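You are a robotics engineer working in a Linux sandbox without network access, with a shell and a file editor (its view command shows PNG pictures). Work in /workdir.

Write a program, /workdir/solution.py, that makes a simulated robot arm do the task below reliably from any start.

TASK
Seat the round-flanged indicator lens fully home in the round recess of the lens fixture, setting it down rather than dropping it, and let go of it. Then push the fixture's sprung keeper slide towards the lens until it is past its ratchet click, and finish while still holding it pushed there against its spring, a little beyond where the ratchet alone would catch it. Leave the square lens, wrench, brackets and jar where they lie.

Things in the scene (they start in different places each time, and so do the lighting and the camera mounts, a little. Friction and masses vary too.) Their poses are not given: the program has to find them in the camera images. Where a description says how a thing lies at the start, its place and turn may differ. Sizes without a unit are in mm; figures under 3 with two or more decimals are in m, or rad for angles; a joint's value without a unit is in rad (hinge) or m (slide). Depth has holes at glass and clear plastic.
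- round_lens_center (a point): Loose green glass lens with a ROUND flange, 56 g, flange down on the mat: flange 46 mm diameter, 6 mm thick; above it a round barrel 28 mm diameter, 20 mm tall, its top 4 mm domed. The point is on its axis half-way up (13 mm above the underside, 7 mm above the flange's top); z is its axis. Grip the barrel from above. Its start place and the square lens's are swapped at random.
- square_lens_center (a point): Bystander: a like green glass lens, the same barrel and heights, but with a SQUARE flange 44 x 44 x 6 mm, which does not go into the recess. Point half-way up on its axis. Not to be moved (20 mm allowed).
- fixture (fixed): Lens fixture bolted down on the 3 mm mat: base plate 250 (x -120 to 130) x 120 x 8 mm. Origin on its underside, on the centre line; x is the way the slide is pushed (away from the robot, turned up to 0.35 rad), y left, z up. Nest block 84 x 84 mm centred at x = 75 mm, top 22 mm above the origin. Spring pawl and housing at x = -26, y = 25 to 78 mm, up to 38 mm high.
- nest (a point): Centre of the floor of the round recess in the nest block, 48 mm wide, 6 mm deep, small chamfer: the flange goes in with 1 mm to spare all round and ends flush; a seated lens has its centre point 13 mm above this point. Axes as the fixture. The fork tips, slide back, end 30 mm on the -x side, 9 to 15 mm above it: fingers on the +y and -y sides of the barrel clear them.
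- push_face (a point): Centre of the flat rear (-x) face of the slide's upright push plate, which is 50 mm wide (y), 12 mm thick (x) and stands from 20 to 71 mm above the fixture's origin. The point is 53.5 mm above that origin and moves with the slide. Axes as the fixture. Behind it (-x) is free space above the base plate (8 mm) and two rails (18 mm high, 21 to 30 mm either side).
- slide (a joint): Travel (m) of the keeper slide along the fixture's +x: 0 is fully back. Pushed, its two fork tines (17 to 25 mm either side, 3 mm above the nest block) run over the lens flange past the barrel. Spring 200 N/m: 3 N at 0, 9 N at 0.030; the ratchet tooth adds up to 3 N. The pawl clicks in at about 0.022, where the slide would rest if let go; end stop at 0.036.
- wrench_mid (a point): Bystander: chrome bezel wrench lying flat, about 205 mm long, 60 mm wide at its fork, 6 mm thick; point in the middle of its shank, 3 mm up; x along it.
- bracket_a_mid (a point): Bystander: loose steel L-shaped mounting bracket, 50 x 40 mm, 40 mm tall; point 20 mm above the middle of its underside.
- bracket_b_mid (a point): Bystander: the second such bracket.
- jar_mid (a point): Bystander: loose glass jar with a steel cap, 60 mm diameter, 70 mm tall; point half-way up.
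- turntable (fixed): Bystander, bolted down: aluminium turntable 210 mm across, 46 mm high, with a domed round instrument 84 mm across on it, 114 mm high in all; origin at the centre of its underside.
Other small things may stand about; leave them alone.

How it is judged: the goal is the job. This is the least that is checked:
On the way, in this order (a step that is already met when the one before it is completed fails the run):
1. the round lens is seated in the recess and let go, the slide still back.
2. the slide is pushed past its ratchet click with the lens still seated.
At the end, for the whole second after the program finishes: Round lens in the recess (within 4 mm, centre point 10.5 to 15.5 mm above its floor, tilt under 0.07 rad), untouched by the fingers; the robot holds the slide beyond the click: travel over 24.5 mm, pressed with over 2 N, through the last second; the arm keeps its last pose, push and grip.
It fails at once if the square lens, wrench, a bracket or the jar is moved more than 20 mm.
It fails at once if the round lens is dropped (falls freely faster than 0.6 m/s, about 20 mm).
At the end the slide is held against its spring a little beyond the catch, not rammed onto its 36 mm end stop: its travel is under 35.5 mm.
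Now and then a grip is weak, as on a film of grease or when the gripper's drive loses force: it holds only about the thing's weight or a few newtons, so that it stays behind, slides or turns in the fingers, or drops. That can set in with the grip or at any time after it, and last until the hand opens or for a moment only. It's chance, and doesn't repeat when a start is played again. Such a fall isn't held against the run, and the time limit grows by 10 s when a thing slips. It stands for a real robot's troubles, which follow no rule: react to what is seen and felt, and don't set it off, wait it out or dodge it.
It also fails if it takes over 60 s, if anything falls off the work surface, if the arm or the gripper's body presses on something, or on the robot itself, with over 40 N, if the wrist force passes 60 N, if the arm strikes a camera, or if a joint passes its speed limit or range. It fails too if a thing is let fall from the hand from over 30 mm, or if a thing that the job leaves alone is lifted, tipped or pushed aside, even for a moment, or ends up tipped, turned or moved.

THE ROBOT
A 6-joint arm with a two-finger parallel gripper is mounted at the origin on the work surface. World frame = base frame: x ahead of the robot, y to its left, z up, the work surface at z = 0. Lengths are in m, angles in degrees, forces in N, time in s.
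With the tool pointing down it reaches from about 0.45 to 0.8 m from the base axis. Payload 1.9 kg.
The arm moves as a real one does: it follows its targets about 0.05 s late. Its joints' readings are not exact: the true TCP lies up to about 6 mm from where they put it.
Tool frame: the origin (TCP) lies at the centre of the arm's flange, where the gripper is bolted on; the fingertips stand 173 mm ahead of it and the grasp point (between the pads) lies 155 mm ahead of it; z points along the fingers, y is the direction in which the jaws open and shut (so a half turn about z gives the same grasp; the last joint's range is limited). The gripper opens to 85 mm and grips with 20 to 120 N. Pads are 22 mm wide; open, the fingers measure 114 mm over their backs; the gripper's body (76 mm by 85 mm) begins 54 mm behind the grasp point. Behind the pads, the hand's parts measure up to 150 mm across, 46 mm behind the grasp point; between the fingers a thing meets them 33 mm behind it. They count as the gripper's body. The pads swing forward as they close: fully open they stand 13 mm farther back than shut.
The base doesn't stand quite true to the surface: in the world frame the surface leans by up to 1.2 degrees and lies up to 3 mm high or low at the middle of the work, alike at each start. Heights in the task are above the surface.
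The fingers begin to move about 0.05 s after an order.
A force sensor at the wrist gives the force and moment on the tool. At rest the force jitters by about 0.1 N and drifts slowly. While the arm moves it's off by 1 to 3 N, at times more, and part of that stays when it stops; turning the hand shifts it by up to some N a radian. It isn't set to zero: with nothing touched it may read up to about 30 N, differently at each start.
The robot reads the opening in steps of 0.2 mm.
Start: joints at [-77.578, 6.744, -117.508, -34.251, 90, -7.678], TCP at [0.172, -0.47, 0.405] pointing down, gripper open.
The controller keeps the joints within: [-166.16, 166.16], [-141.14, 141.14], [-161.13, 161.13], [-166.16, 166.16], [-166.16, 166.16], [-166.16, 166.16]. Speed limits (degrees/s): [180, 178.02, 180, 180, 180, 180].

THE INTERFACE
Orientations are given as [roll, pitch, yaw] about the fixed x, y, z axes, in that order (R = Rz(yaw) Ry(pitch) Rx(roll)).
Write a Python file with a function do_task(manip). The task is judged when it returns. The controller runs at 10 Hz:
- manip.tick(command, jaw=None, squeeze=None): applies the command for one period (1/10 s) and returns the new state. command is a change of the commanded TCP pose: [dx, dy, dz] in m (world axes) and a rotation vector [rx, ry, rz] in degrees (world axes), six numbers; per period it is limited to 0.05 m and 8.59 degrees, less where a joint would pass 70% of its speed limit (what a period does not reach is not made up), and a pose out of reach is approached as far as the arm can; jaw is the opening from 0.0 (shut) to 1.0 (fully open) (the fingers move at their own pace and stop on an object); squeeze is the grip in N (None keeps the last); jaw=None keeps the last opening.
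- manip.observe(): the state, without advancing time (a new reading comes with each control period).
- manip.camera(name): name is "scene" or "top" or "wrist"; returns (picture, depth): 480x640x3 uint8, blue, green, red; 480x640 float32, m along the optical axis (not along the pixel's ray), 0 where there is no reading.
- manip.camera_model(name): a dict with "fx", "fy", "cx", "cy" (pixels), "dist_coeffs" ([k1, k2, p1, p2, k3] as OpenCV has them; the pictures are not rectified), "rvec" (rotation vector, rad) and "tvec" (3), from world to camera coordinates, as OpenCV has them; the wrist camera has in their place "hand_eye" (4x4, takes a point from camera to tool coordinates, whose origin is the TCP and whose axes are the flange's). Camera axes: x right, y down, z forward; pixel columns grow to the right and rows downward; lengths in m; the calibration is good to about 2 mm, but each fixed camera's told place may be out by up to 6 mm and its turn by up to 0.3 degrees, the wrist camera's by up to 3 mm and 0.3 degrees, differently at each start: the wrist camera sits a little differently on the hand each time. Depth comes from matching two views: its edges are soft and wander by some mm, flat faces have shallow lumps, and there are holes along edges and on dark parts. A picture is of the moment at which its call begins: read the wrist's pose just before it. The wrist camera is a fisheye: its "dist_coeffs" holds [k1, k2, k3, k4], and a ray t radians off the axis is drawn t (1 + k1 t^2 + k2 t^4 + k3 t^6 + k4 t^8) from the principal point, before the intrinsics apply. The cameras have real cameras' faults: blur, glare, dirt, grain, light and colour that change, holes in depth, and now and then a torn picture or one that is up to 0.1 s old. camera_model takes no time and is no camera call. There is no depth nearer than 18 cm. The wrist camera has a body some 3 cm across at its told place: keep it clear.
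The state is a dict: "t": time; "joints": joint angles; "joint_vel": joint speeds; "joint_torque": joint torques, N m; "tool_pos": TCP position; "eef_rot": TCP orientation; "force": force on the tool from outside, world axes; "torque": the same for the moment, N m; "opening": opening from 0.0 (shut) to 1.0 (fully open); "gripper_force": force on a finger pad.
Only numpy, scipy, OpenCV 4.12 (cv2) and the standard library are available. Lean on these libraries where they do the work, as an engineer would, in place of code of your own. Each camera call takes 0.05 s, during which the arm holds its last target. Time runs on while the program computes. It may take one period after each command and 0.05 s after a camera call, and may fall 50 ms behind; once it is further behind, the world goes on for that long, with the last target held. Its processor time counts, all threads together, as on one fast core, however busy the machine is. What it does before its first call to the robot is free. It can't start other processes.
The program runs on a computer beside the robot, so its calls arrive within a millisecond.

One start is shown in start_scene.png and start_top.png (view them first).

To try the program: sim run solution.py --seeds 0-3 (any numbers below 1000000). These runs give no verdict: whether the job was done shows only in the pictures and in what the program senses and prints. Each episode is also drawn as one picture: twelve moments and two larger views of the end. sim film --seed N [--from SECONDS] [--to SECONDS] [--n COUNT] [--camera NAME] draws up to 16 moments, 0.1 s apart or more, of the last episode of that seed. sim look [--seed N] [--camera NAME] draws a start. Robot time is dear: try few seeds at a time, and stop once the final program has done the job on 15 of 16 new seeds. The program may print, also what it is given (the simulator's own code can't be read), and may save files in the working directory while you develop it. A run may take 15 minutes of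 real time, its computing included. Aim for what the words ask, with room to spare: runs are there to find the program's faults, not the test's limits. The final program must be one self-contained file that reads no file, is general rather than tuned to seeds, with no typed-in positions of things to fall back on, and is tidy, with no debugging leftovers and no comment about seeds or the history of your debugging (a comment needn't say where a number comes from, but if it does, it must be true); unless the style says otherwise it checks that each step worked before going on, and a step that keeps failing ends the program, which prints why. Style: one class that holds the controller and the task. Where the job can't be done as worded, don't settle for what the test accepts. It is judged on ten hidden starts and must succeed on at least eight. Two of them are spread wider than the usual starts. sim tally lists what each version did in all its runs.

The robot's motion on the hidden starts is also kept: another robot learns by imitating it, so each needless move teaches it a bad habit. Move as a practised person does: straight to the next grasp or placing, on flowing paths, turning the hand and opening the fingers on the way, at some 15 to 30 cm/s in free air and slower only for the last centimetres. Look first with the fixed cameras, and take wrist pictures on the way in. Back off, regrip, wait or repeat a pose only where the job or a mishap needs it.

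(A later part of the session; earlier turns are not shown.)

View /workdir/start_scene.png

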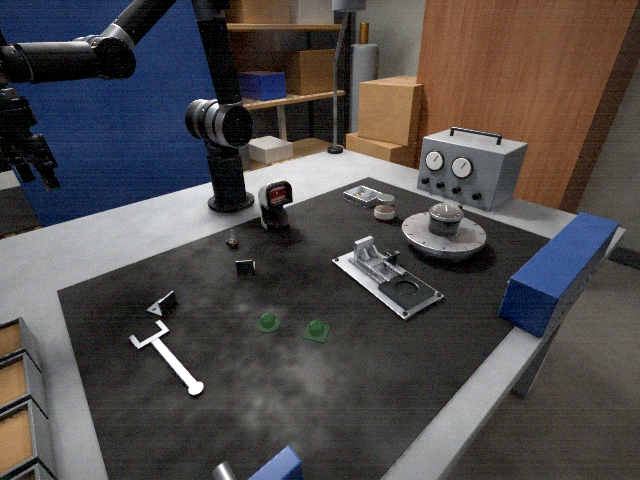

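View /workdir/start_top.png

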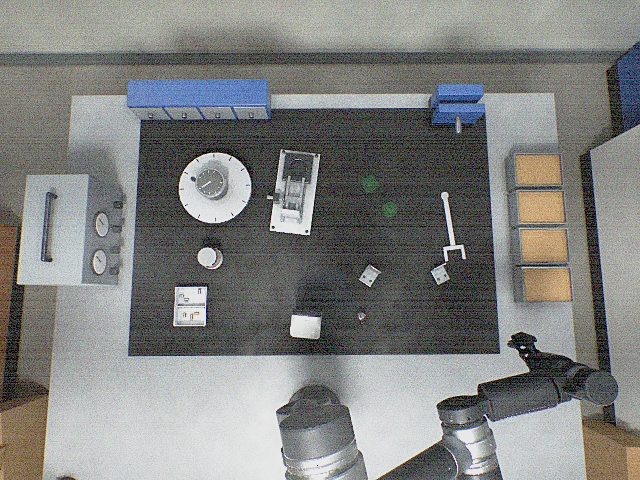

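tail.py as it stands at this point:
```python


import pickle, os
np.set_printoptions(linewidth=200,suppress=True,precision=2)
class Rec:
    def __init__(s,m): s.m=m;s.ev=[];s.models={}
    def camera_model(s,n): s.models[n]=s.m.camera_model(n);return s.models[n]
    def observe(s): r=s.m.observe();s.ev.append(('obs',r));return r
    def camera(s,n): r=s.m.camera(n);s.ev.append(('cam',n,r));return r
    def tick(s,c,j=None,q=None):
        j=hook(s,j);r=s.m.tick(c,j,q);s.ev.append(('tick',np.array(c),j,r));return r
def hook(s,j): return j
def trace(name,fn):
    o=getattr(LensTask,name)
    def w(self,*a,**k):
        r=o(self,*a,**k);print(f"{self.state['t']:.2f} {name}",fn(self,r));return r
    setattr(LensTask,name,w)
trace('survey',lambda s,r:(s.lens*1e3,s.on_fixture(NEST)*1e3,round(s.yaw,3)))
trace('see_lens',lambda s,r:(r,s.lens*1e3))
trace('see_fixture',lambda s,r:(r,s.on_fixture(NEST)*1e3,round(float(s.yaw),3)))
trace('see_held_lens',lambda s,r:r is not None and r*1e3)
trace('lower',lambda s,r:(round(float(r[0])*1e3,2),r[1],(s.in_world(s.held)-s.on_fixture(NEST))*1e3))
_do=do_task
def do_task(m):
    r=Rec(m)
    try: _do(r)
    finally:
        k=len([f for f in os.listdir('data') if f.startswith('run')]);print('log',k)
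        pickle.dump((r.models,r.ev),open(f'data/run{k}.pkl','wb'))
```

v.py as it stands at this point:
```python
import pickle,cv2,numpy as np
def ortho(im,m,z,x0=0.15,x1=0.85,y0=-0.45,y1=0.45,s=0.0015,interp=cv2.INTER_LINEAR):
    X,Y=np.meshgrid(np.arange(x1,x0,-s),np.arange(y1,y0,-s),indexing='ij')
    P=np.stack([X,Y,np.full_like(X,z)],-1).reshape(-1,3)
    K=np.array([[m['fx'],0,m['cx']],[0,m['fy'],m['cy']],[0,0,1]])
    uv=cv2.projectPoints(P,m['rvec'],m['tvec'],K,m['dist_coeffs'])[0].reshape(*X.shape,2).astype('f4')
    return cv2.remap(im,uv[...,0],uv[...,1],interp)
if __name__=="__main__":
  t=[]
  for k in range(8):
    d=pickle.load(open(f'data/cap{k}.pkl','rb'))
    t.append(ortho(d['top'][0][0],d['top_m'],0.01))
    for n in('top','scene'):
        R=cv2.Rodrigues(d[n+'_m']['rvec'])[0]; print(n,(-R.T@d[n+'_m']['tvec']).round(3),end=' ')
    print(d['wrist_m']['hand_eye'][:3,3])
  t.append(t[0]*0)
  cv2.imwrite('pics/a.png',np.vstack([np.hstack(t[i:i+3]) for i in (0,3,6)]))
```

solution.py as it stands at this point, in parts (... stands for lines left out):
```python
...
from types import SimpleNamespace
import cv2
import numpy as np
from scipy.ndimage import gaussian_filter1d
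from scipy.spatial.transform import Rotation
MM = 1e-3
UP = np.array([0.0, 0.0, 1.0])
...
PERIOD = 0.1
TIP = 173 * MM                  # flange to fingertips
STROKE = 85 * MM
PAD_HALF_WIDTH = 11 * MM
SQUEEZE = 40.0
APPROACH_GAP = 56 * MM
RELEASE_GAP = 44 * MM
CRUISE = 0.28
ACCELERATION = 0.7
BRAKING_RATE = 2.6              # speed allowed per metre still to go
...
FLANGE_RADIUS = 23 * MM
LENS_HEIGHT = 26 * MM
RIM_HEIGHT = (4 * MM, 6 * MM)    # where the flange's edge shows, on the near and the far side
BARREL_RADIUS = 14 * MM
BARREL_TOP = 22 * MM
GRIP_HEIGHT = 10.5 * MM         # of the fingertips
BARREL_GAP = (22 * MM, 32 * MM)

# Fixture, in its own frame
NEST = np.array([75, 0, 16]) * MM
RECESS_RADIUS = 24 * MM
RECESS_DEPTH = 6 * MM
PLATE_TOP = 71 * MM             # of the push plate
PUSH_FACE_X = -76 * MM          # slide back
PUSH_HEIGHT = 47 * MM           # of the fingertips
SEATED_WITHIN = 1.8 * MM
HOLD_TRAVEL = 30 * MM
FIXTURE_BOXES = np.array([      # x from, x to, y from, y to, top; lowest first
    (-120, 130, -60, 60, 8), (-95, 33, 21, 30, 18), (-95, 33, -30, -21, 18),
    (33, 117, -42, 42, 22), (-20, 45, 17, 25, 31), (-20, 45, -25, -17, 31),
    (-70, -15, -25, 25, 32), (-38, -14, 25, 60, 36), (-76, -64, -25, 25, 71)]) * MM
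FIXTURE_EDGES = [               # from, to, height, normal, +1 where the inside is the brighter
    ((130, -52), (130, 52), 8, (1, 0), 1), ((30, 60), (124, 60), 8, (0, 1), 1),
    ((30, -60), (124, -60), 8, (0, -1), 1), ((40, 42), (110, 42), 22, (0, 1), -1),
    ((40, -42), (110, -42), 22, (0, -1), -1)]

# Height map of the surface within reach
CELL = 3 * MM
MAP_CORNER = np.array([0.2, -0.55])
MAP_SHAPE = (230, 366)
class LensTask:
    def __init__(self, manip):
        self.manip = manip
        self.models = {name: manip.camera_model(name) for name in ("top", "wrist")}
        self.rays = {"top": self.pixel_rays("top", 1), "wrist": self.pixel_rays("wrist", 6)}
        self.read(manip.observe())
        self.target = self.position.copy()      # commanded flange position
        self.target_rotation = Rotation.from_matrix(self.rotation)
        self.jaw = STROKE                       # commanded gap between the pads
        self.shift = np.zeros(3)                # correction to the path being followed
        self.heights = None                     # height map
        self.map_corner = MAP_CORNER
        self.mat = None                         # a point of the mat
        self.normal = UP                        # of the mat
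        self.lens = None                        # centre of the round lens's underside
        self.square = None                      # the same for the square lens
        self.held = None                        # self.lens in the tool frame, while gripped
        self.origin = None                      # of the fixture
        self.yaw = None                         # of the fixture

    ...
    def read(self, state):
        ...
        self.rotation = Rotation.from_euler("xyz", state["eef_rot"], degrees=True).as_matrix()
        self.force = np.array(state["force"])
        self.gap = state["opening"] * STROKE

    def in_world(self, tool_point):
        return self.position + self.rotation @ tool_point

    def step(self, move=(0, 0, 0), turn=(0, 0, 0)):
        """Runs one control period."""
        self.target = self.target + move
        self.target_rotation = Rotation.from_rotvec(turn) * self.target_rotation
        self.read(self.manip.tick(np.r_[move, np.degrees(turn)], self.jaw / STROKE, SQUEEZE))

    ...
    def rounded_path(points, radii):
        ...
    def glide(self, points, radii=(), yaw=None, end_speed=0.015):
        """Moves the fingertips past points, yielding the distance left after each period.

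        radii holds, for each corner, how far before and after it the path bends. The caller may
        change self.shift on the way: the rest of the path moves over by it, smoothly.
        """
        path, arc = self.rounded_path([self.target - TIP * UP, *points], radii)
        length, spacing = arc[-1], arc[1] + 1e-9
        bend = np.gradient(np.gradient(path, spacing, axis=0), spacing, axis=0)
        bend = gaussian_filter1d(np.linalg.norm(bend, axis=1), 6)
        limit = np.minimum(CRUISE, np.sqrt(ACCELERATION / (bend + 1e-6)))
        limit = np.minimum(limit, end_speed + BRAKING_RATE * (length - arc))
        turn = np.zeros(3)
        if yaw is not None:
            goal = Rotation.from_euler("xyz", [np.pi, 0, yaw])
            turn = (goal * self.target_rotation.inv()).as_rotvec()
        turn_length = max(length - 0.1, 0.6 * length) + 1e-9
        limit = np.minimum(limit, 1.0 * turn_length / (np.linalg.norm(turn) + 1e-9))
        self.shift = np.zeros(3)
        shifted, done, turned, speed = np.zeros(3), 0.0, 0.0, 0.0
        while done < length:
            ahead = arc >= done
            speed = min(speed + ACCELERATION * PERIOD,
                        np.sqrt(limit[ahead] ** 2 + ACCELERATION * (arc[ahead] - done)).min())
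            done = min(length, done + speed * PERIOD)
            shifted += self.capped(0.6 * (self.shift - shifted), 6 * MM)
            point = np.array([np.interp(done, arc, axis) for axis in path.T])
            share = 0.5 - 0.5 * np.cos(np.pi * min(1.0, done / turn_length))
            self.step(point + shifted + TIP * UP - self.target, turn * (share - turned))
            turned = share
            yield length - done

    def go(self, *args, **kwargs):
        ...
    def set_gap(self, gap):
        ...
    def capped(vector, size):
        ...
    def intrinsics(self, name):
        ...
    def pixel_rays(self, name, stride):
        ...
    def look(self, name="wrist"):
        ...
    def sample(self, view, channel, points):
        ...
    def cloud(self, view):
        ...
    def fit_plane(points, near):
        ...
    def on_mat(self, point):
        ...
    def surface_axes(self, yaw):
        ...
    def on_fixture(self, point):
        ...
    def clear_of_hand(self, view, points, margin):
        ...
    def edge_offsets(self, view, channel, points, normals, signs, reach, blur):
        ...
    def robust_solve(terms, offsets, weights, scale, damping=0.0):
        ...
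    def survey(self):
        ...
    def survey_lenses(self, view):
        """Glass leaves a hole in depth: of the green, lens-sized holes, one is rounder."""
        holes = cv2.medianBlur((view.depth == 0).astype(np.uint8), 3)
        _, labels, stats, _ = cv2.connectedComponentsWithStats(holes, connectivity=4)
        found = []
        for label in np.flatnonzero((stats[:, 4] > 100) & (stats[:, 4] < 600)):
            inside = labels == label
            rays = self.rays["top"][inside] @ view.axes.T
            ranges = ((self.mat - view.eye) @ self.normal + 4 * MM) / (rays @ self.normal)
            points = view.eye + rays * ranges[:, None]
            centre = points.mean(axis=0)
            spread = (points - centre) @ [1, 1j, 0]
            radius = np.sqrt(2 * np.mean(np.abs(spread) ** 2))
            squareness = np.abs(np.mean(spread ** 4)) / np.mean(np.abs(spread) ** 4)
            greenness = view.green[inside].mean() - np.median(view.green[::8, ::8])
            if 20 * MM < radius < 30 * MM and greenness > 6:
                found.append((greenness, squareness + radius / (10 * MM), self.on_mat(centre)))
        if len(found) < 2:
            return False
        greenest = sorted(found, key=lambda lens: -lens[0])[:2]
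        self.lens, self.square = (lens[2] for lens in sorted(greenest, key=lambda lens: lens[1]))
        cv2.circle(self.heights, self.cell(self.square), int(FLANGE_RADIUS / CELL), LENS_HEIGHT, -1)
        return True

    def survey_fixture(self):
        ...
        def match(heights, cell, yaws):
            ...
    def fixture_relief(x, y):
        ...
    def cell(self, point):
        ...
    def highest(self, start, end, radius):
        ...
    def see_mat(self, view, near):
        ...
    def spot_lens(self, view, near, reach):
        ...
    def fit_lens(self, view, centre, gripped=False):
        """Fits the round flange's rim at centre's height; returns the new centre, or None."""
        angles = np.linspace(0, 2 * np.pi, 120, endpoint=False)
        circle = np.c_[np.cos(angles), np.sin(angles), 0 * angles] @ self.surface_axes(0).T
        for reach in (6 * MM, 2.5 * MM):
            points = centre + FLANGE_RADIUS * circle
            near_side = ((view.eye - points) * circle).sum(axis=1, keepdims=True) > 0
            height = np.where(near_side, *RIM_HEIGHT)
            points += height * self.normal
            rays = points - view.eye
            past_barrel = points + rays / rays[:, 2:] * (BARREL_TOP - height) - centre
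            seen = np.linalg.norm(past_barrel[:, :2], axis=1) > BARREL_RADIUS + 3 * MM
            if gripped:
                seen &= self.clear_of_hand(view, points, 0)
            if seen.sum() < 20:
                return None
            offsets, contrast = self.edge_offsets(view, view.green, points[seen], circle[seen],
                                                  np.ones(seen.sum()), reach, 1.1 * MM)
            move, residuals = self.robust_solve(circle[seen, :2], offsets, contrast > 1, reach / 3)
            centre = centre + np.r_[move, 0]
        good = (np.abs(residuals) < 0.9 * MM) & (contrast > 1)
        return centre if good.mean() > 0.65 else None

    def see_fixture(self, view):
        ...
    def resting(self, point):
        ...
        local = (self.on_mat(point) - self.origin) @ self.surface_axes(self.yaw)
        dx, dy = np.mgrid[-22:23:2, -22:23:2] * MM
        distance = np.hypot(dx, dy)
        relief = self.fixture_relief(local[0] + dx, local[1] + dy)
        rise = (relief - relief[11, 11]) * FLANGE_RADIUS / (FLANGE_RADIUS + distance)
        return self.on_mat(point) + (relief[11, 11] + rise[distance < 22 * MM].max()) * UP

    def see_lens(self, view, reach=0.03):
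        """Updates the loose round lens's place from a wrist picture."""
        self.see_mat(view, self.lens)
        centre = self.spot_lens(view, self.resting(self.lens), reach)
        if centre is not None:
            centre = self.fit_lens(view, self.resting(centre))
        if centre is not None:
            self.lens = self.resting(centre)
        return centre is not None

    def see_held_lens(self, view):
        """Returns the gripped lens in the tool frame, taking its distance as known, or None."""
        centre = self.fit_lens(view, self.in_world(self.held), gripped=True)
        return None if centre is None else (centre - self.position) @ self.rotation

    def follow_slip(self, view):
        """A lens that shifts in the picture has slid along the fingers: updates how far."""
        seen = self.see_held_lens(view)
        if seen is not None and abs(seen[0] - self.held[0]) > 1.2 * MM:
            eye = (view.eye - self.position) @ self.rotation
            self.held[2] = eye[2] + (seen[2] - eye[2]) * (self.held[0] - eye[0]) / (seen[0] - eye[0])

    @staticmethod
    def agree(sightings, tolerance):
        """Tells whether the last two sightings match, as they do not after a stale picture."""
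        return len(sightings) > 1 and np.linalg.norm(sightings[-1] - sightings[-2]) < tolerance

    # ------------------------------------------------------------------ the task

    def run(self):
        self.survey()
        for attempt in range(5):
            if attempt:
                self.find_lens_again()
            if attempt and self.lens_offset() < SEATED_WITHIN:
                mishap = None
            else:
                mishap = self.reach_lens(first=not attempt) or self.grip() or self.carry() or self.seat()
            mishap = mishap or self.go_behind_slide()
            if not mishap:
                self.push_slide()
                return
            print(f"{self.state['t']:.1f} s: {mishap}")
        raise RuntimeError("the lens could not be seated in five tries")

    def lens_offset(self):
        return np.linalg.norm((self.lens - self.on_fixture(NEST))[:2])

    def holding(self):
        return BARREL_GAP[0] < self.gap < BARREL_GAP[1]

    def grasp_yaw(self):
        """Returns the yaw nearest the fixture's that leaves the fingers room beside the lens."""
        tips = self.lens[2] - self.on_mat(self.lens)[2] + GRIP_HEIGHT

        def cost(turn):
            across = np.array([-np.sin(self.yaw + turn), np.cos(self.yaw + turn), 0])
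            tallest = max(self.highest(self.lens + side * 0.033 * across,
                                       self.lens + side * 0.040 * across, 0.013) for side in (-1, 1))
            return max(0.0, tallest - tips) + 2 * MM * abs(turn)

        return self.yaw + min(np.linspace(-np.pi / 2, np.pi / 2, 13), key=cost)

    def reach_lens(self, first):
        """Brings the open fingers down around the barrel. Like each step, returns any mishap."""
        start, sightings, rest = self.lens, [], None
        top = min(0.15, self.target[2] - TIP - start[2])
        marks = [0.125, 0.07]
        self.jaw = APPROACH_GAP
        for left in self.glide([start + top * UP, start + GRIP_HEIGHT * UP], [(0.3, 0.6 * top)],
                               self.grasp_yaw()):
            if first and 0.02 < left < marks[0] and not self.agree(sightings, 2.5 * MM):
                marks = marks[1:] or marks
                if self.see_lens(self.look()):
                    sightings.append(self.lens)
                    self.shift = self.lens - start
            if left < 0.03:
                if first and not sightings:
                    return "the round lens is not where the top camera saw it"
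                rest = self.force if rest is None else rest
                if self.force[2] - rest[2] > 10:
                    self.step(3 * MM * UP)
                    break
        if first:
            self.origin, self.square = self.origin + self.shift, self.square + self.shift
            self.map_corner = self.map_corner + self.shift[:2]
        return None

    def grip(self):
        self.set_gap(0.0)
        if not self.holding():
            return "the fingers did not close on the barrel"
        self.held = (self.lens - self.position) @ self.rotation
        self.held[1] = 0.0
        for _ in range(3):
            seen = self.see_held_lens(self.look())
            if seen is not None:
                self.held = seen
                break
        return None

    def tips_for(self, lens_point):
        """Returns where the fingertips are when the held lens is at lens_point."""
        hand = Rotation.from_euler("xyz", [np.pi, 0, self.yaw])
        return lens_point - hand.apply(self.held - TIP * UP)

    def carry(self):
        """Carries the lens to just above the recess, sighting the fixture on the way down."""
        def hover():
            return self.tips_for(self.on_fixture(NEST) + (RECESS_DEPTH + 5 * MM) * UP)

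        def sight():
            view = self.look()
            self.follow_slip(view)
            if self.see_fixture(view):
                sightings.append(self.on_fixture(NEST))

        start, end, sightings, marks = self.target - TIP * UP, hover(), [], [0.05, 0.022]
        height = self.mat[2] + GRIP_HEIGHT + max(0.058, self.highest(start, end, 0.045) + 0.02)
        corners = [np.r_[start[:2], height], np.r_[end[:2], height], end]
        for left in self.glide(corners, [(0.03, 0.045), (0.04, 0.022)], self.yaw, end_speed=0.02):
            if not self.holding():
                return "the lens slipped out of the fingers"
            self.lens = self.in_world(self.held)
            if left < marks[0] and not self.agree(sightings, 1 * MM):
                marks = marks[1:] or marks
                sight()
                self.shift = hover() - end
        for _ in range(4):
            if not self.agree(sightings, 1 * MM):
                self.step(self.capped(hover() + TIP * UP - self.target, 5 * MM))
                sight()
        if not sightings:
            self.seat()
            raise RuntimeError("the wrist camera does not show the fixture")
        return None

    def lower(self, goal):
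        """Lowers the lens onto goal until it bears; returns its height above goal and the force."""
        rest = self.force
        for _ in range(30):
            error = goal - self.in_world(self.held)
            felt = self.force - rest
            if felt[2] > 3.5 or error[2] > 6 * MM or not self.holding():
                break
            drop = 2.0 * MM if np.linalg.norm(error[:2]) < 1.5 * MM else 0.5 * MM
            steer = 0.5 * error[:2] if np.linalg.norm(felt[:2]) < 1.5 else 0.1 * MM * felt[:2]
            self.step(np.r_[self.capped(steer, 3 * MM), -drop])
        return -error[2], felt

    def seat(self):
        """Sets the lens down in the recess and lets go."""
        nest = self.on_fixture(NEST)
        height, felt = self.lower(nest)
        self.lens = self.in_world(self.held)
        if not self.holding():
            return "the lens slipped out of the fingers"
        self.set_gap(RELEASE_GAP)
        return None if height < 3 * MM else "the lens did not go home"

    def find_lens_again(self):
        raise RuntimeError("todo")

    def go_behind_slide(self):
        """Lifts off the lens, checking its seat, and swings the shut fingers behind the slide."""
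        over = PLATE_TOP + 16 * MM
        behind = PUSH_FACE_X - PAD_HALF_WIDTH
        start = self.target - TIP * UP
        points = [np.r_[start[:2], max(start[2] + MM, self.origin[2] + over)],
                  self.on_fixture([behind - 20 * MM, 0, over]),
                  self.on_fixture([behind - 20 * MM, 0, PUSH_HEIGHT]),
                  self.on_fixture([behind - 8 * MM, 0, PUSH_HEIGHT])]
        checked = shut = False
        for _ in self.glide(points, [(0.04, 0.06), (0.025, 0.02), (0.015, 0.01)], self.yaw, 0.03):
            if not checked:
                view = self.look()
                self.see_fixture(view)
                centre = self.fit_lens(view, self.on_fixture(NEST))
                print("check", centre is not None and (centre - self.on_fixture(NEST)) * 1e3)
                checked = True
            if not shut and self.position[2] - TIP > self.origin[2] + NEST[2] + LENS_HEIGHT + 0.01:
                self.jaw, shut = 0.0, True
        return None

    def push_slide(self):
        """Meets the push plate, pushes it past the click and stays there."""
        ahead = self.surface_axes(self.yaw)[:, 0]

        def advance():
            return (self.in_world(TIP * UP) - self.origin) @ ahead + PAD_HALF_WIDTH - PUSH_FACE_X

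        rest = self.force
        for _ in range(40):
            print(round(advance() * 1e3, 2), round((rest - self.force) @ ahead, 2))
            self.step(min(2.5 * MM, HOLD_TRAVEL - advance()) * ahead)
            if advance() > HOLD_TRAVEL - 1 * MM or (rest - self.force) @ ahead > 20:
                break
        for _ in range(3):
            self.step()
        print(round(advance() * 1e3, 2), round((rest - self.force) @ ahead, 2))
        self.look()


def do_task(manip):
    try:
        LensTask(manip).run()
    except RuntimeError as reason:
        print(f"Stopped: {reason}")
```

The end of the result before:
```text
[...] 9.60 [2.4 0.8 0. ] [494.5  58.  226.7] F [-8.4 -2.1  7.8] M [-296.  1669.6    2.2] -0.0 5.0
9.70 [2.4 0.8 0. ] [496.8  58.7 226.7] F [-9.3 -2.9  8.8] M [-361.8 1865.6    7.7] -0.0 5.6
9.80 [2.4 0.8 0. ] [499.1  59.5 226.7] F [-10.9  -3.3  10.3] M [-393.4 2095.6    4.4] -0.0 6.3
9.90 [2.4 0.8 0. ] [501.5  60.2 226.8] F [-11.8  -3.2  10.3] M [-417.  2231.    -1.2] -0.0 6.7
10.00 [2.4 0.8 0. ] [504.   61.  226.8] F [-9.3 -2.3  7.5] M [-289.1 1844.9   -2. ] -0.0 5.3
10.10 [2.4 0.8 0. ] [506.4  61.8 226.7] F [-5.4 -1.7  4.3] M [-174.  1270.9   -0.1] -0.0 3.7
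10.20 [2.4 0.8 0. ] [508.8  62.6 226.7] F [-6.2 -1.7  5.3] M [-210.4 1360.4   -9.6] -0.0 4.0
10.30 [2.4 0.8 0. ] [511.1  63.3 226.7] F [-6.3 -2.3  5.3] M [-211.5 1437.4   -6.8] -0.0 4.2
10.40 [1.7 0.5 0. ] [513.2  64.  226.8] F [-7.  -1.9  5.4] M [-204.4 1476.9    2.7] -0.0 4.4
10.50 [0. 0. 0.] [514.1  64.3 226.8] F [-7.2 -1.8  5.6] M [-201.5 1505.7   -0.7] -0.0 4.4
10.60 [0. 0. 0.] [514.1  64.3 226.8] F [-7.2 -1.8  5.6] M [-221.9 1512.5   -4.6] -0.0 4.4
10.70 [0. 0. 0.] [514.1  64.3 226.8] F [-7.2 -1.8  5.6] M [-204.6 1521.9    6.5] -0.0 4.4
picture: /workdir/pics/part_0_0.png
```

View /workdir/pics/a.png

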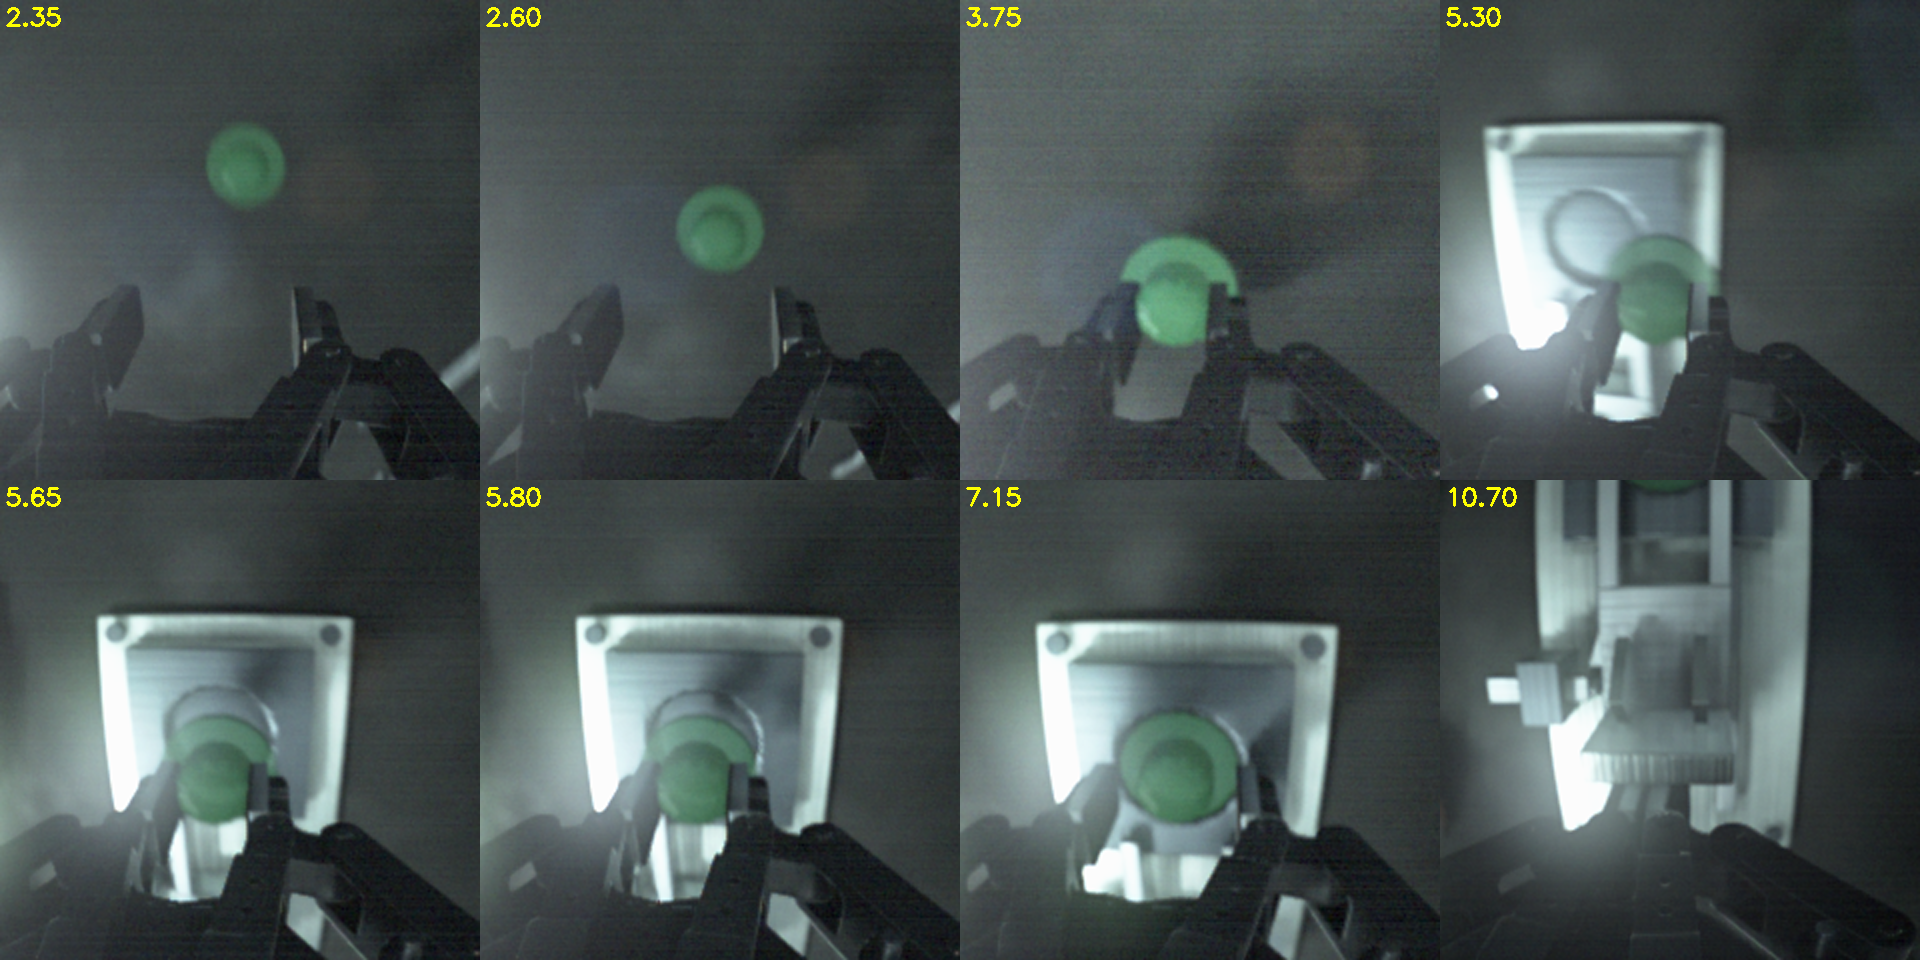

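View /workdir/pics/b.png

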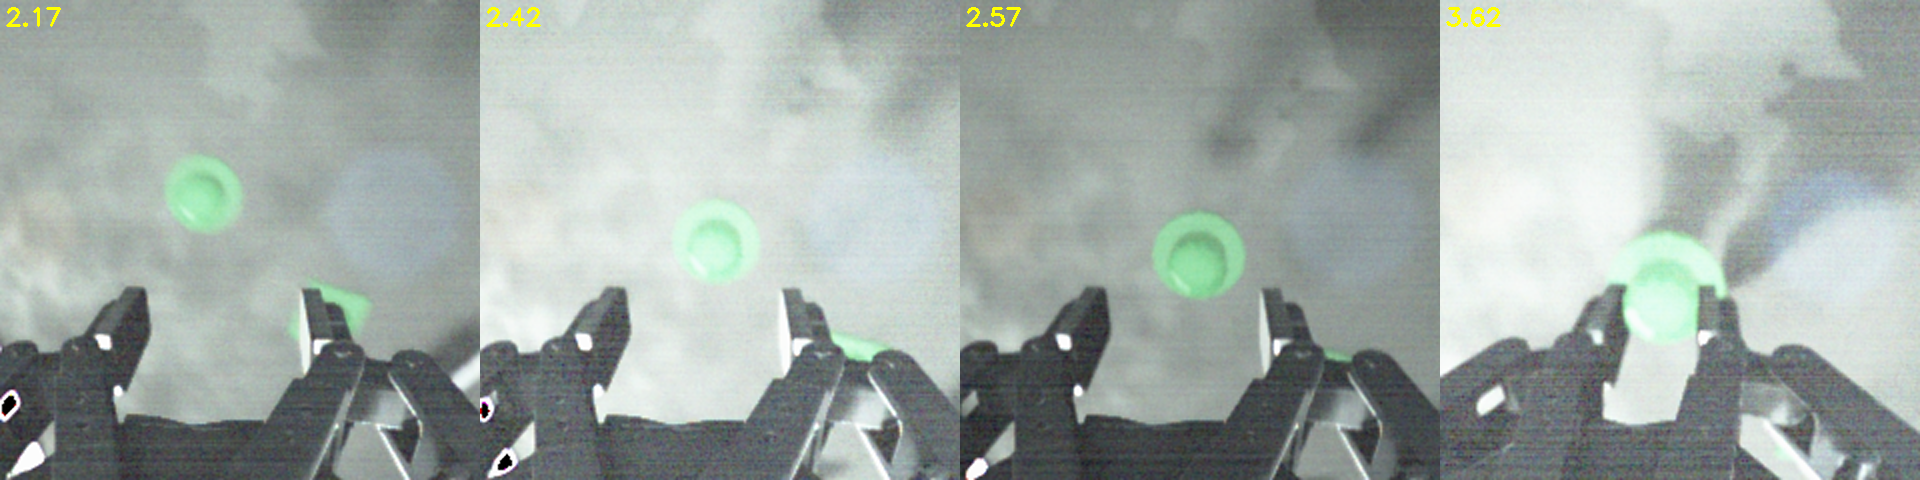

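```bash
cd /workdir; cat > ev.py <<'E'
"""Offline check of a logged run: rectify the last wrist picture at the tines' height."""
import pickle,sys,numpy as np,cv2
from solution import *
np.set_printoptions(linewidth=220,suppress=True,precision=1)
class Fake:
    def camera_model(s,n): return s.M[n]
    def observe(s): return s.st
    def camera(s,n): return s.w
def final(k):
    M,ev=pickle.load(open(f'data/run{k}.pkl','rb'));f=Fake();f.M=M;f.st=ev[0][1]
    T=LensTask(f);f.w=[e for e in ev if e[0]=='cam'][0][2];T.survey()
    f.st=[e[3] for e in ev if e[0]=='tick'][-1];f.w=[e for e in ev if e[0]=='cam'][-1][2];v=T.look()
    T.yaw=np.radians(f.st['eef_rot'][2]);T.origin=T.in_world(TIP*UP)+T.surface_axes(T.yaw)@[.056,0,-.047]
    T.see_mat(v,T.origin);ok=T.see_fixture(v)
    X,Y=np.meshgrid(np.arange(.14,-.03,-.0004),np.arange(.07,-.07,-.0004),indexing='ij')
    P=T.origin+np.stack([X,Y,0*X+.031],-1)@T.surface_axes(T.yaw).T
    im=np.dstack([T.sample(v,f.w[0][...,c].copy(),P) for c in range(3)])
    g=im.mean(2);cols=(abs(abs(Y[0])-.021)<.002);p=gaussian_filter1d(g[:,cols].mean(1),2,order=1);p[(X[:,0]>.088)|(X[:,0]<.04)]=0
    tr=(X[np.argmax(p),0]-.045)*1e3
    for t in(.0245,.0355): r=int((.14-.045-t)/.0004);cv2.line(im,(0,r),(100,r),(0,0,255),1);cv2.line(im,(250,r),(350,r),(0,0,255),1)
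    J=np.array([e[3]['joints'] for e in ev if e[0]=='tick'])
    print(k,ok,'travel %.1f'%tr,'tip x %.1f'%((T.in_world(TIP*UP)-T.origin)@T.surface_axes(T.yaw)[:,0]*1e3),J.min(0),J.max(0))
    return cv2.putText(im,f'{k}: {tr:.1f}',(5,20),0,.7,(0,255,255),2)
ims=[final(k) for k in sys.argv[1:]];n=min(len(ims),4 if len(ims)!=5 else 5)
while len(ims)%n: ims.append(ims[0]*0)
cv2.imwrite('pics/a.png',np.vstack([np.hstack(ims[i:i+n]) for i in range(0,len(ims),n)]))
E
python3 ev.py 0; python3 - <<'E'
import pickle,numpy as np
from scipy.optimize import least_squares
M,ev=pickle.load(open('/workdir/data/run0.pkl','rb'))
S=[e[3] for e in ev if e[0]=='tick'];J=np.radians([s['joints'] for s in S]);P=np.array([s['tool_pos'] for s in S])
def fk(p,J):
    a=-J[:,1];b=a+p[5]*J[:,2]
    return p[0]*np.sin(a)+p[1]*np.sin(b)+p[2], p[0]*np.cos(a)+p[1]*np.cos(b)+p[3]
r=P[:,0]*np.cos(J[:,0])+P[:,1]*np.sin(J[:,0])
for i in range(0,len(S),8): print(np.degrees(J[i]).round(1),r[i].round(3),P[i,2].round(3))
E
```

View /workdir/pics/a.png

```text
0 True travel 28.2 tip x -55.7 [ -77.3    6.7 -136.   -78.2   90.   -42. ] [  3.1  56.9 -81.3 -34.2  90.1  -2.9]
[ -77.3    6.8 -117.5  -34.2   90.    -7.4] 0.495 0.404
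[ -55.1   10.7 -119.4  -39.9   90.    -8.4] 0.502 0.377
[ -32.9   27.  -104.2  -41.4   90.   -36.6] 0.594 0.342
[-21.6  51.1 -81.8 -42.9  90.  -40.2] 0.704 0.24
[-21.6  56.9 -81.4 -48.3  90.  -40.3] 0.706 0.192
[-19.5  48.8 -84.4 -43.2  90.1 -37.9] 0.694 0.249
[ -1.9  43.7 -96.  -49.5  90.1 -20.6] 0.648 0.249
[  3.1  47.3 -97.3 -54.5  90.1 -15.5] 0.644 0.219
[  3.1  49.  -97.5 -56.8  90.  -15.5] 0.644 0.207
[   2.    34.7 -111.1  -55.8   90.   -16. ] 0.58 0.266
[  -1.9   32.  -136.   -77.7   90.   -19.6] 0.463 0.232
[  -1.2   34.6 -131.   -75.7   90.   -18.7] 0.489 0.227
[  -0.5   35.7 -127.   -72.7   90.   -18. ] 0.508 0.227
```

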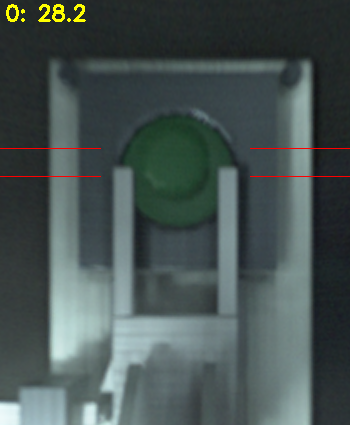

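```bash
cd /workdir; python3 - <<'E'
s=open('solution.py').read()
a=s.index("    def see_lens(")
s=s[:a]+'''    def see_lens(self, view, reach=0.03):
        """Updates the loose round lens's place from a wrist picture."""
        self.see_mat(view, self.lens)
        spot = self.spot_lens(view, self.resting(self.lens), reach)
        if spot is None:
            return False
        centre = self.fit_lens(view, self.resting(spot))
        if centre is None and self.resting(spot)[2] > self.on_mat(spot)[2] + MM:
            centre = spot       # leaning on the fixture, its outline is no level circle
        if centre is not None:
            self.lens = self.resting(centre)
        return centre is not None

    def see_held_lens(self, view):
        """Returns the gripped lens in the tool frame, taking its distance as known, or None."""
        centre = self.fit_lens(view, self.in_world(self.held), gripped=True)
        return None if centre is None else (centre - self.position) @ self.rotation

    def follow_slip(self, view):
        """A lens that shifts in the picture has slid along the fingers: updates how far."""
        seen = self.see_held_lens(view)
        if seen is not None and seen[0] - self.held[0] > 1.0 * MM:
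            eye = (view.eye - self.position) @ self.rotation
            ray = seen - eye
            self.held[2] = eye[2] + ray[2] * (self.held[0] - eye[0]) / ray[0]

    @staticmethod
    def agree(sightings, tolerance):
        """Tells whether the last two sightings match, as they do not after a stale picture."""
        return len(sightings) > 1 and np.linalg.norm(sightings[-1] - sightings[-2]) < tolerance

    # ------------------------------------------------------------------ the task

    def run(self):
        """Does the job. The steps up to the push return a mishap in words, or None."""
        self.survey()
        mishap = self.reach_lens(sighted=False) or self.place_lens() or self.go_behind_slide()
        for _ in range(RETRIES):
            if not mishap:
                break
            print(f"{self.state['t']:.1f} s: {mishap}; looking for the lens again")
            self.find_lens_again()
            if self.is_seated(self.lens):
                mishap = self.go_behind_slide(checked=True)
            else:
                mishap = self.reach_lens(sighted=True) or self.place_lens() or self.go_behind_slide()
        if mishap:
            raise RuntimeError(f"{mishap}, after {RETRIES + 1} tries")
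        self.push_slide()

    def place_lens(self):
        return self.grip() or self.carry() or self.seat()

    def is_seated(self, lens):
        return np.linalg.norm((lens - self.on_fixture(NEST))[:2]) < SEATED_WITHIN

    def holding(self):
        return BARREL_GAP[0] < self.gap < BARREL_GAP[1]

    def grasp_yaw(self):
        """Returns the yaw nearest the fixture's that leaves the fingers room beside the lens."""
        tips = self.lens[2] - self.on_mat(self.lens)[2] + GRIP_HEIGHT

        def cost(turn):
            across = np.array([-np.sin(self.yaw + turn), np.cos(self.yaw + turn), 0])
            tallest = max(self.highest(self.lens + 0.033 * side, self.lens + 0.040 * side, 0.013)
                          for side in (across, -across))
            return max(0.0, tallest - tips) + 2 * MM * abs(turn)

        return self.yaw + min(np.linspace(-np.pi / 2, np.pi / 2, 13), key=cost)

    def reach_lens(self, sighted):
        """Brings the open fingers down around the barrel, sighting it on the way if need be."""
        start, sightings, marks, rest = self.lens, [], [0.11, 0.07], None
        top = min(0.15, self.tips()[2] - start[2])
        self.jaw = APPROACH_GAP
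        for left in self.glide([start + top * UP, start + GRIP_HEIGHT * UP], [(0.3, 0.6 * top)],
                               self.grasp_yaw()):
            if not sighted and left < marks[0]:
                marks = marks[1:] or marks
                if self.see_lens(self.look()):
                    sightings.append(self.lens)
                    self.shift = self.lens - start
                sighted = self.agree(sightings, 2.5 * MM)
                if not sighted and left < 0.03:
                    return "the wrist camera has no steady sight of the round lens"
            if left < 0.03:
                rest = self.force if rest is None else rest
                if self.force[2] - rest[2] > 8:
                    self.step(3 * MM * UP)
                    break
        self.align_survey()
        return None

    def align_survey(self):
        """Moves what the top camera saw by as much as the wrist camera first corrected the lens."""
        if self.surveyed_lens is not None:
            error, self.surveyed_lens = self.lens - self.surveyed_lens, None
            self.origin, self.square = self.origin + error, self.square + error
            self.map_corner = self.map_corner + error[:2]

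    def grip(self):
        """Closes on the barrel and measures where the lens sits in the hand."""
        self.set_gap(0.0)
        if not self.holding():
            return "the fingers did not close on the barrel"
        self.held = (self.lens - self.position) @ self.rotation * [1, 0, 1]
        for _ in range(3):
            seen = self.see_held_lens(self.look())
            if seen is not None:
                self.held = seen
                break
        return None

    def carry(self):
        """Carries the lens to just above the recess, sighting the fixture on the way down."""
        def hover():
            hand = Rotation.from_euler("xyz", [np.pi, 0, self.yaw])
            lens = self.on_fixture(NEST) + (RECESS_DEPTH + 5 * MM) * UP
            return lens - hand.apply(self.held - TIP * UP)

        def sight():
            view = self.look()
            self.follow_slip(view)
            if self.see_fixture(view):
                sightings.append(self.on_fixture(NEST))

        start, end, sightings, marks = self.tips(), hover(), [], [0.036, 0.018]
        height = self.mat[2] + GRIP_HEIGHT + max(0.054, self.highest(start, end, 0.045) + 0.02)
        corners = [np.r_[start[:2], height], np.r_[end[:2], height], end]
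        for left in self.glide(corners, [(0.03, 0.045), (0.04, 0.02)], self.yaw, end_speed=0.02):
            if not self.holding():
                return "the lens slipped out of the fingers"
            if self.state["gripper_force"] > 0.5:
                self.lens = self.in_world(self.held)
            if left < marks[0] and not self.agree(sightings, 1.2 * MM):
                marks = marks[1:] or marks
                sight()
                self.shift = hover() - end
        for _ in range(5):
            if not self.agree(sightings, 1.2 * MM):
                self.step(self.capped(hover() - self.tips(), 5 * MM))
                sight()
        if not sightings:
            raise RuntimeError("the wrist camera does not show the fixture's edges")
        return None

    def lower(self, goal):
        """Lowers the held lens towards goal until it bears; returns its height above goal."""
        rest = self.force
        for _ in range(30):
            error, felt = goal - self.in_world(self.held), self.force - rest
            if felt[2] > 3.5 or error[2] > 6 * MM or not self.holding():
                break
            touching = np.linalg.norm(felt[:2]) > 2.0
            steer = 0.1 * MM * felt[:2] if touching else 0.4 * error[:2]
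            drop = 2.0 * MM if np.linalg.norm(error[:2]) < 1.5 * MM else 0.7 * MM
            self.step(np.r_[self.capped(steer, 3 * MM), -drop])
        self.lens = self.in_world(self.held)
        return self.lens[2] - goal[2]

    def seat(self):
        """Sets the lens down in the recess, feeling for it if it stops on the rim, and lets go."""
        nudge, home = np.zeros(3), False
        for count in range(4):
            if count:
                self.step(2.5 * MM * UP)
                self.step()
            home = self.lower(self.on_fixture(NEST) + nudge) < 0.5 * RECESS_DEPTH
            if not self.holding():
                return "the lens slipped out of the fingers"
            if home:
                break
            view = self.look()
            self.see_fixture(view)
            seen = self.see_held_lens(view)
            if seen is not None and np.linalg.norm(seen - self.held) > 1 * MM:
                self.held = seen
            else:
                angle = 2 * np.pi / 3 * count
                nudge = self.surface_axes(self.yaw + angle)[:, 0] * 2 * MM
        self.set_gap(RELEASE_GAP)
        if self.gap < BARREL_GAP[1]:
            raise RuntimeError("the fingers do not open")
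        return None if home else "the lens did not go home"

    def find_lens_again(self):
        """Opens the hand, rises over where the lens was last and looks down for it."""
        self.step(0.4 * self.last_move)
        self.jaw = APPROACH_GAP
        last = self.on_mat(self.lens)
        back = -self.surface_axes(self.yaw)[:, 0]
        near_nest = np.linalg.norm((last - self.on_fixture(NEST))[:2]) < 0.08
        for setback, clearance, reach in ((0.05 * near_nest, 0.065, 0.1), (0.07, 0.15, 0.25)):
            start, spot = self.tips(), last + setback * back
            spot[2] += max(clearance, self.highest(start, spot, 0.04) + 0.045)
            self.go([np.r_[start[:2], max(spot[2], start[2])], spot], [(0.015, 0.03)],
                    self.yaw, end_speed=0.05)
            sightings = []
            for _ in range(6):
                self.step()
                view = self.look()
                if near_nest:
                    self.see_fixture(view)
                if self.see_lens(view, reach):
                    sightings.append(self.lens)
                if self.agree(sightings, 1.5 * MM):
                    return
        raise RuntimeError("the round lens is not to be seen standing on its flange")

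    def go_behind_slide(self, checked=False):
        """Lifts off the lens, checking its seat, and swings the shut fingers behind the slide."""
        start, behind, over = self.tips(), PUSH_FACE_X - PAD_HALF_WIDTH, PLATE_TOP + 16 * MM
        points = [np.r_[start[:2], self.origin[2] + over],
                  self.on_fixture([behind - 20 * MM, 0, over]),
                  self.on_fixture([behind - 20 * MM, 0, PUSH_HEIGHT]),
                  self.on_fixture([behind - 9 * MM, 0, PUSH_HEIGHT])]
        radii = [(0.04, 0.06), (0.025, 0.02), (0.015, 0.01)]
        self.lens = self.on_fixture(NEST)
        for count, _ in enumerate(self.glide(points, radii, self.yaw, end_speed=0.025)):
            if not checked:
                view = self.look()
                lens = self.fit_lens(view, self.on_fixture(NEST)) if self.see_fixture(view) else None
                checked = lens is not None and self.is_seated(lens)
                if not checked and count >= 2:
                    return "the lens is not seen seated in the recess"
            elif self.position[2] - TIP > self.lens[2] + LENS_HEIGHT + 8 * MM:
                self.jaw = 0.0
        return None

    def push_slide(self):
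        """Feels for the push plate, pushes it past the click and stays there."""
        ahead, left, _ = self.surface_axes(self.yaw).T
        rest = np.array(self.state["torque"])

        def advance():
            return (self.in_world(TIP * UP) - self.origin) @ ahead + PAD_HALF_WIDTH - PUSH_FACE_X

        def push():     # the moment is the steadier measure of a force at the fingertips
            return (self.state["torque"] - rest) @ left / TIP

        while push() < 1.8 or advance() < -7 * MM:
            if advance() > 10 * MM or push() > MAX_PUSH or self.state["t"] > TIME_LIMIT:
                raise RuntimeError("the push plate is not felt where it should be")
            self.step(2.5 * MM * ahead)
        met = advance() - 1.0 * MM
        for _ in range(25):
            to_go = met + HOLD_TRAVEL - advance()
            if to_go < 1.5 * MM or push() > MAX_PUSH:
                break
            self.step(min(4 * MM, 0.45 * to_go) * ahead)
        self.step()
        travel = advance() - met
        report = f"slide travel {travel / MM:.1f} mm, pressed with {push():.1f} N"
        if abs(travel - HOLD_TRAVEL) > 4 * MM or not 4 < push() < MAX_PUSH:
            raise RuntimeError(f"the slide is not held beyond its click: {report}")
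        print(f"Done at {self.state['t']:.1f} s: lens seated, {report}")


def do_task(manip):
    try:
        LensTask(manip).run()
    except RuntimeError as reason:
        print(f"Stopped: {reason}")
'''
s=s.replace("PUSH_FACE_X = -76","PUSH_FACE_X = -74").replace("(-76, -64, -25, 25, 71)","(-74, -62, -25, 25, 71)")
s=s.replace("HOLD_TRAVEL = 30 * MM\n","HOLD_TRAVEL = 30 * MM\nMAX_PUSH = 28.0\n").replace("# Robot\n","RETRIES = 4\nTIME_LIMIT = 70.0\n\n# Robot\n")
s=s.replace('''    def step(self''','''    def tips(self):
        """Returns the commanded position of the fingertips."""
        return self.target - TIP * UP

    def step(self''').replace("self.rounded_path([self.target - TIP * UP,","self.rounded_path([self.tips(),").replace("point + shifted + TIP * UP - self.target","point + shifted - self.tips()")
s=s.replace("        self.target = self.target + move\n","        self.last_move = np.array(move, float)\n        self.target = self.target + move\n")
s=s.replace("        self.jaw = STROKE  ","        self.last_move = np.zeros(3)\n        self.jaw = STROKE  ")
s=s.replace("        self.square = None  ","        self.surveyed_lens = None               # the same as the top camera saw it\n        self.square = None  ")
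s=s.replace("        cv2.circle(self.heights","        self.surveyed_lens = self.lens\n        cv2.circle(self.heights")
s=s.replace("np.abs(residuals) < 0.9 * MM","np.abs(residuals) < 1.1 * MM").replace("good.mean() > 0.65","good.mean() > 0.68")
open('solution.py','w').write(s)
t=open('tail.py').read()
t=t.replace("(round(float(r[0])*1e3,2),r[1],(s.in_world(s.held)-s.on_fixture(NEST))*1e3)","((s.in_world(s.held)-s.on_fixture(NEST))*1e3)").replace("    try: _do(r)\n","    try: _do(r);r.camera('wrist')\n")
t=t.replace("_do=do_task","""_fl=LensTask.fit_lens
def fl(self,v,c,gripped=False):
    r=_fl(self,v,c,gripped)
    if not gripped and np.linalg.norm(c-self.on_fixture(NEST))<.02: print('   lens-nest',r is not None and (r-self.on_fixture(NEST))*1e3)
    return r
LensTask.fit_lens=fl
_do=do_task""")
open('tail.py','w').write(t)
E
cat > probe.py <<'E'

_seat=LensTask.seat
def seat(self):
    A=self.surface_axes(self.yaw);nest=self.on_fixture(NEST)
    # wall positions with the flange 4 mm down in the recess
    self.lower(nest);self.step(2.5*MM*UP);self.step();self.step()
    for d in (A[:,0],-A[:,0],A[:,1],-A[:,1]):
        rest=self.force;out=[]
        for i in range(16):
            self.step(d*.3*MM);f=(rest-self.force)@d;out.append(((self.in_world(self.held)-nest)@d*1e3,f))
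            if f>4: break
        print('wall',(d@A).round(),' '.join('%.2f:%.1f'%o for o in out[-7:]))
        for i in range(3): e=nest-self.in_world(self.held);e[2]=0;self.step(.6*e)
    for off in ((2,0),(-2,0),(0,2),(3,0),(0,-3),(-4,0)):
        self.step((nest[2]+.010-self.in_world(self.held)[2])*UP);self.step();g=nest+A@[*off,0]*MM
        e=g-self.in_world(self.held);e[2]=0;self.step(e);self.step();f,m=self.force,self.state['torque']
        self.lower(g);self.step();print('off',off,(self.lens-nest)@A*1e3,(self.force-f)@A,(self.state['torque']-m)@A)
    self.step(4*MM*UP);self.step()
    return _seat(self)
LensTask.seat=seat
E
cat solution.py tail.py probe.py > dev.py; sim run dev.py --seeds 2-3 | sed 's/array//g'
```

```text
seed 2: ran (25.57 s, 0.12 s of it while the program computed)
  peaks (forces smoothed over 0.04 s; joint_speed as a share of its limit): {'wrist_N': 30.14, 'joint_speed': 0.3}
  printed:
    0.00 survey (([ 615.39, -128.43,    5.29]), ([632.02, 119.6 ,  21.91]), np.float64(-0.275))
    2.37 see_lens (True, ([ 607.65, -129.88,    6.42]))
    2.52 see_lens (True, ([ 607.41, -129.86,    6.37]))
    3.67 see_held_lens [  0.52   0.53 183.61]
    5.12 see_held_lens [  0.17   0.56 183.61]
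    5.12 see_fixture (True, ([622.15, 117.6 ,  22.84]), -0.306)
    5.37 see_held_lens [  0.09   0.48 183.61]
    5.37 see_fixture (True, ([622.62, 117.37,  22.87]), -0.302)
    6.52 lower [ 0.39  0.31 -0.17]
    wall [1. 0. 0.] 0.52:1.9 0.61:1.7 0.70:1.6 0.81:1.6 1.06:2.0 1.27:3.8 1.58:10.2
    wall [-1. -0. -0.] -0.31:0.2 -0.07:0.3 0.18:0.3 0.43:0.2 0.67:0.1 0.87:2.6 0.94:5.1
    wall [ 0.  1. -0.] -0.43:1.0 -0.41:1.0 -0.38:0.7 -0.36:0.5 -0.29:0.6 0.23:2.1 0.59:4.8
    wall [-0. -1.  0.] -0.75:0.2 -0.75:0.3 -0.76:0.3 -0.76:0.4 -0.76:0.4 -0.67:2.0 -0.34:5.2
    13.52 lower [ 2.04 -1.83  5.26]
    off (2, 0) [ 2.56 -1.12  5.23] [-0.59 -0.17  3.47] [-0.05  0.07  0.01]
    14.42 lower [-0.66  1.35  5.14]
    off (-2, 0) [-0.97  1.12  5.15] [-0.53 -6.7  13.48] [-1.23  0.31  0.03]
    15.22 lower [2.02 2.2  5.59]
    off (0, 2) [1.34 2.73 5.57] [-1.46 -0.93 16.95] [ 0.06  0.33 -0.  ]
    16.12 lower [ 4.38 -2.46  4.99]
    off (3, 0) [ 4.97 -1.02  4.93] [-2.95 -0.92 13.13] [-0.23  0.43  0.  ]
    16.82 lower [-0.83 -2.71  5.61]
    off (0, -3) [ 0.08 -2.81  5.62] [-5.48 -4.48 11.06] [-1.12  1.3  -0.02]
    17.62 lower [-4.37  2.19  5.66]
    off (-4, 0) [-4.75  0.82  5.71] [-1.8  -4.26 10.53] [-0.61  0.47  0.05]
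    18.32 lower [-0.26  1.71  5.85]
    18.32 see_fixture (True, ([622.67, 116.88,  22.73]), -0.297)
    18.32 see_held_lens [  0.17   0.43 183.61]
    18.97 lower [ 2.34 -0.68  4.38]
    18.97 see_fixture (True, ([622.33, 117.72,  21.37]), -0.305)
    18.97 see_held_lens [  0.29   0.19 183.61]
    19.72 lower [ 2.59 -1.48  5.5 ]
    19.72 see_fixture (True, ([622.33, 117.82,  21.29]), -0.306)
    19.72 see_held_lens [  0.25   0.28 183.61]
    20.77 lower [1.6  0.22 1.31]
    21.07 see_fixture (True, ([622.33, 117.77,  21.4 ]), -0.306)
       lens-nest [0.5  0.47 0.  ]
    Done at 24.2 s: lens seated, slide travel 29.7 mm, pressed with 8.8 N
    log 3
seed 3: ran (21.32 s, 0.12 s of it while the program computed)
  peaks (forces smoothed over 0.04 s; joint_speed as a share of its limit): {'wrist_N': 25.04, 'joint_speed': 0.32}
  printed:
    0.00 survey (([ 685.44, -222.05,    3.83]), ([580.81, 122.79,  18.28]), np.float64(0.05))
    2.37 see_lens (True, ([ 685.73, -218.49,    8.67]))
    2.62 see_lens (True, ([ 685.46, -218.48,    8.75]))
    3.67 see_held_lens [  0.73  -0.04 183.24]
    5.52 see_held_lens [  0.53  -0.05 183.24]
    5.52 see_fixture (True, ([579.62, 127.4 ,  23.46]), 0.037)
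    5.77 see_held_lens [  0.68  -0.09 183.24]
    5.77 see_fixture (True, ([580.22, 127.18,  23.4 ]), 0.038)
    6.82 lower [0.93 0.37 1.07]
    wall [ 1. -0.  0.] 1.20:0.0 1.23:2.6 1.28:6.2
    wall [-1.  0. -0.] -0.61:0.5 0.39:0.3 1.40:0.1 1.76:2.5 1.97:3.2 2.15:4.4
    wall [-0.  1. -0.] 0.33:0.5 0.33:0.9 0.33:0.8 0.33:1.0 0.36:1.7 0.86:3.3 1.03:5.4
    wall [ 0. -1.  0.] -1.11:3.6 -1.10:3.8 -1.09:3.8 -1.11:2.8 -0.97:3.1 -0.64:4.0 0.05:4.3
    11.82 lower [ 2.64 -0.45  5.75]
    off (2, 0) [ 2.69 -0.52  5.72] [-6.51 -3.23 20.59] [-0.82  1.18 -0.02]
    12.52 lower [-1.78  1.15  6.86]
    off (-2, 0) [-1.65  1.25  6.88] [-4.5  -0.25 10.13] [ 0.12  1.21 -0.02]
    13.22 lower [-0.21  2.18  6.89]
    off (0, 2) [-0.04  2.22  6.88] [-0.86 -0.42 10.35] [ 0.15  0.11 -0.  ]
    14.02 lower [ 3.24 -0.98  6.45]
    off (3, 0) [ 3.28 -1.07  6.41] [-2.74  0.1  12.21] [-0.14  0.47  0.  ]
    14.82 lower [ 1.77 -3.18  6.52]
    off (0, -3) [ 1.72 -3.22  6.51] [-0.98  0.36 18.69] [-0.25  0.22 -0.01]
    16.02 lower [-2.24 -0.96  2.08]
    off (-4, 0) [-2.25 -0.86  2.11] [ 4.17 -1.33 10.98] [-0.29 -0.54  0.04]
    16.72 lower [-1.39 -0.85  1.04]
    17.02 see_fixture (True, ([580.37, 127.18,  23.25]), 0.036)
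       lens-nest [-1.09 -0.69  0.  ]
    Done at 20.0 s: lens seated, slide travel 29.7 mm, pressed with 8.9 N
    log 2
seed 2 drawn, picture: /workdir/pics/film_13_2.png
seed 3 drawn, picture: /workdir/pics/film_13_3.png
2 run
```

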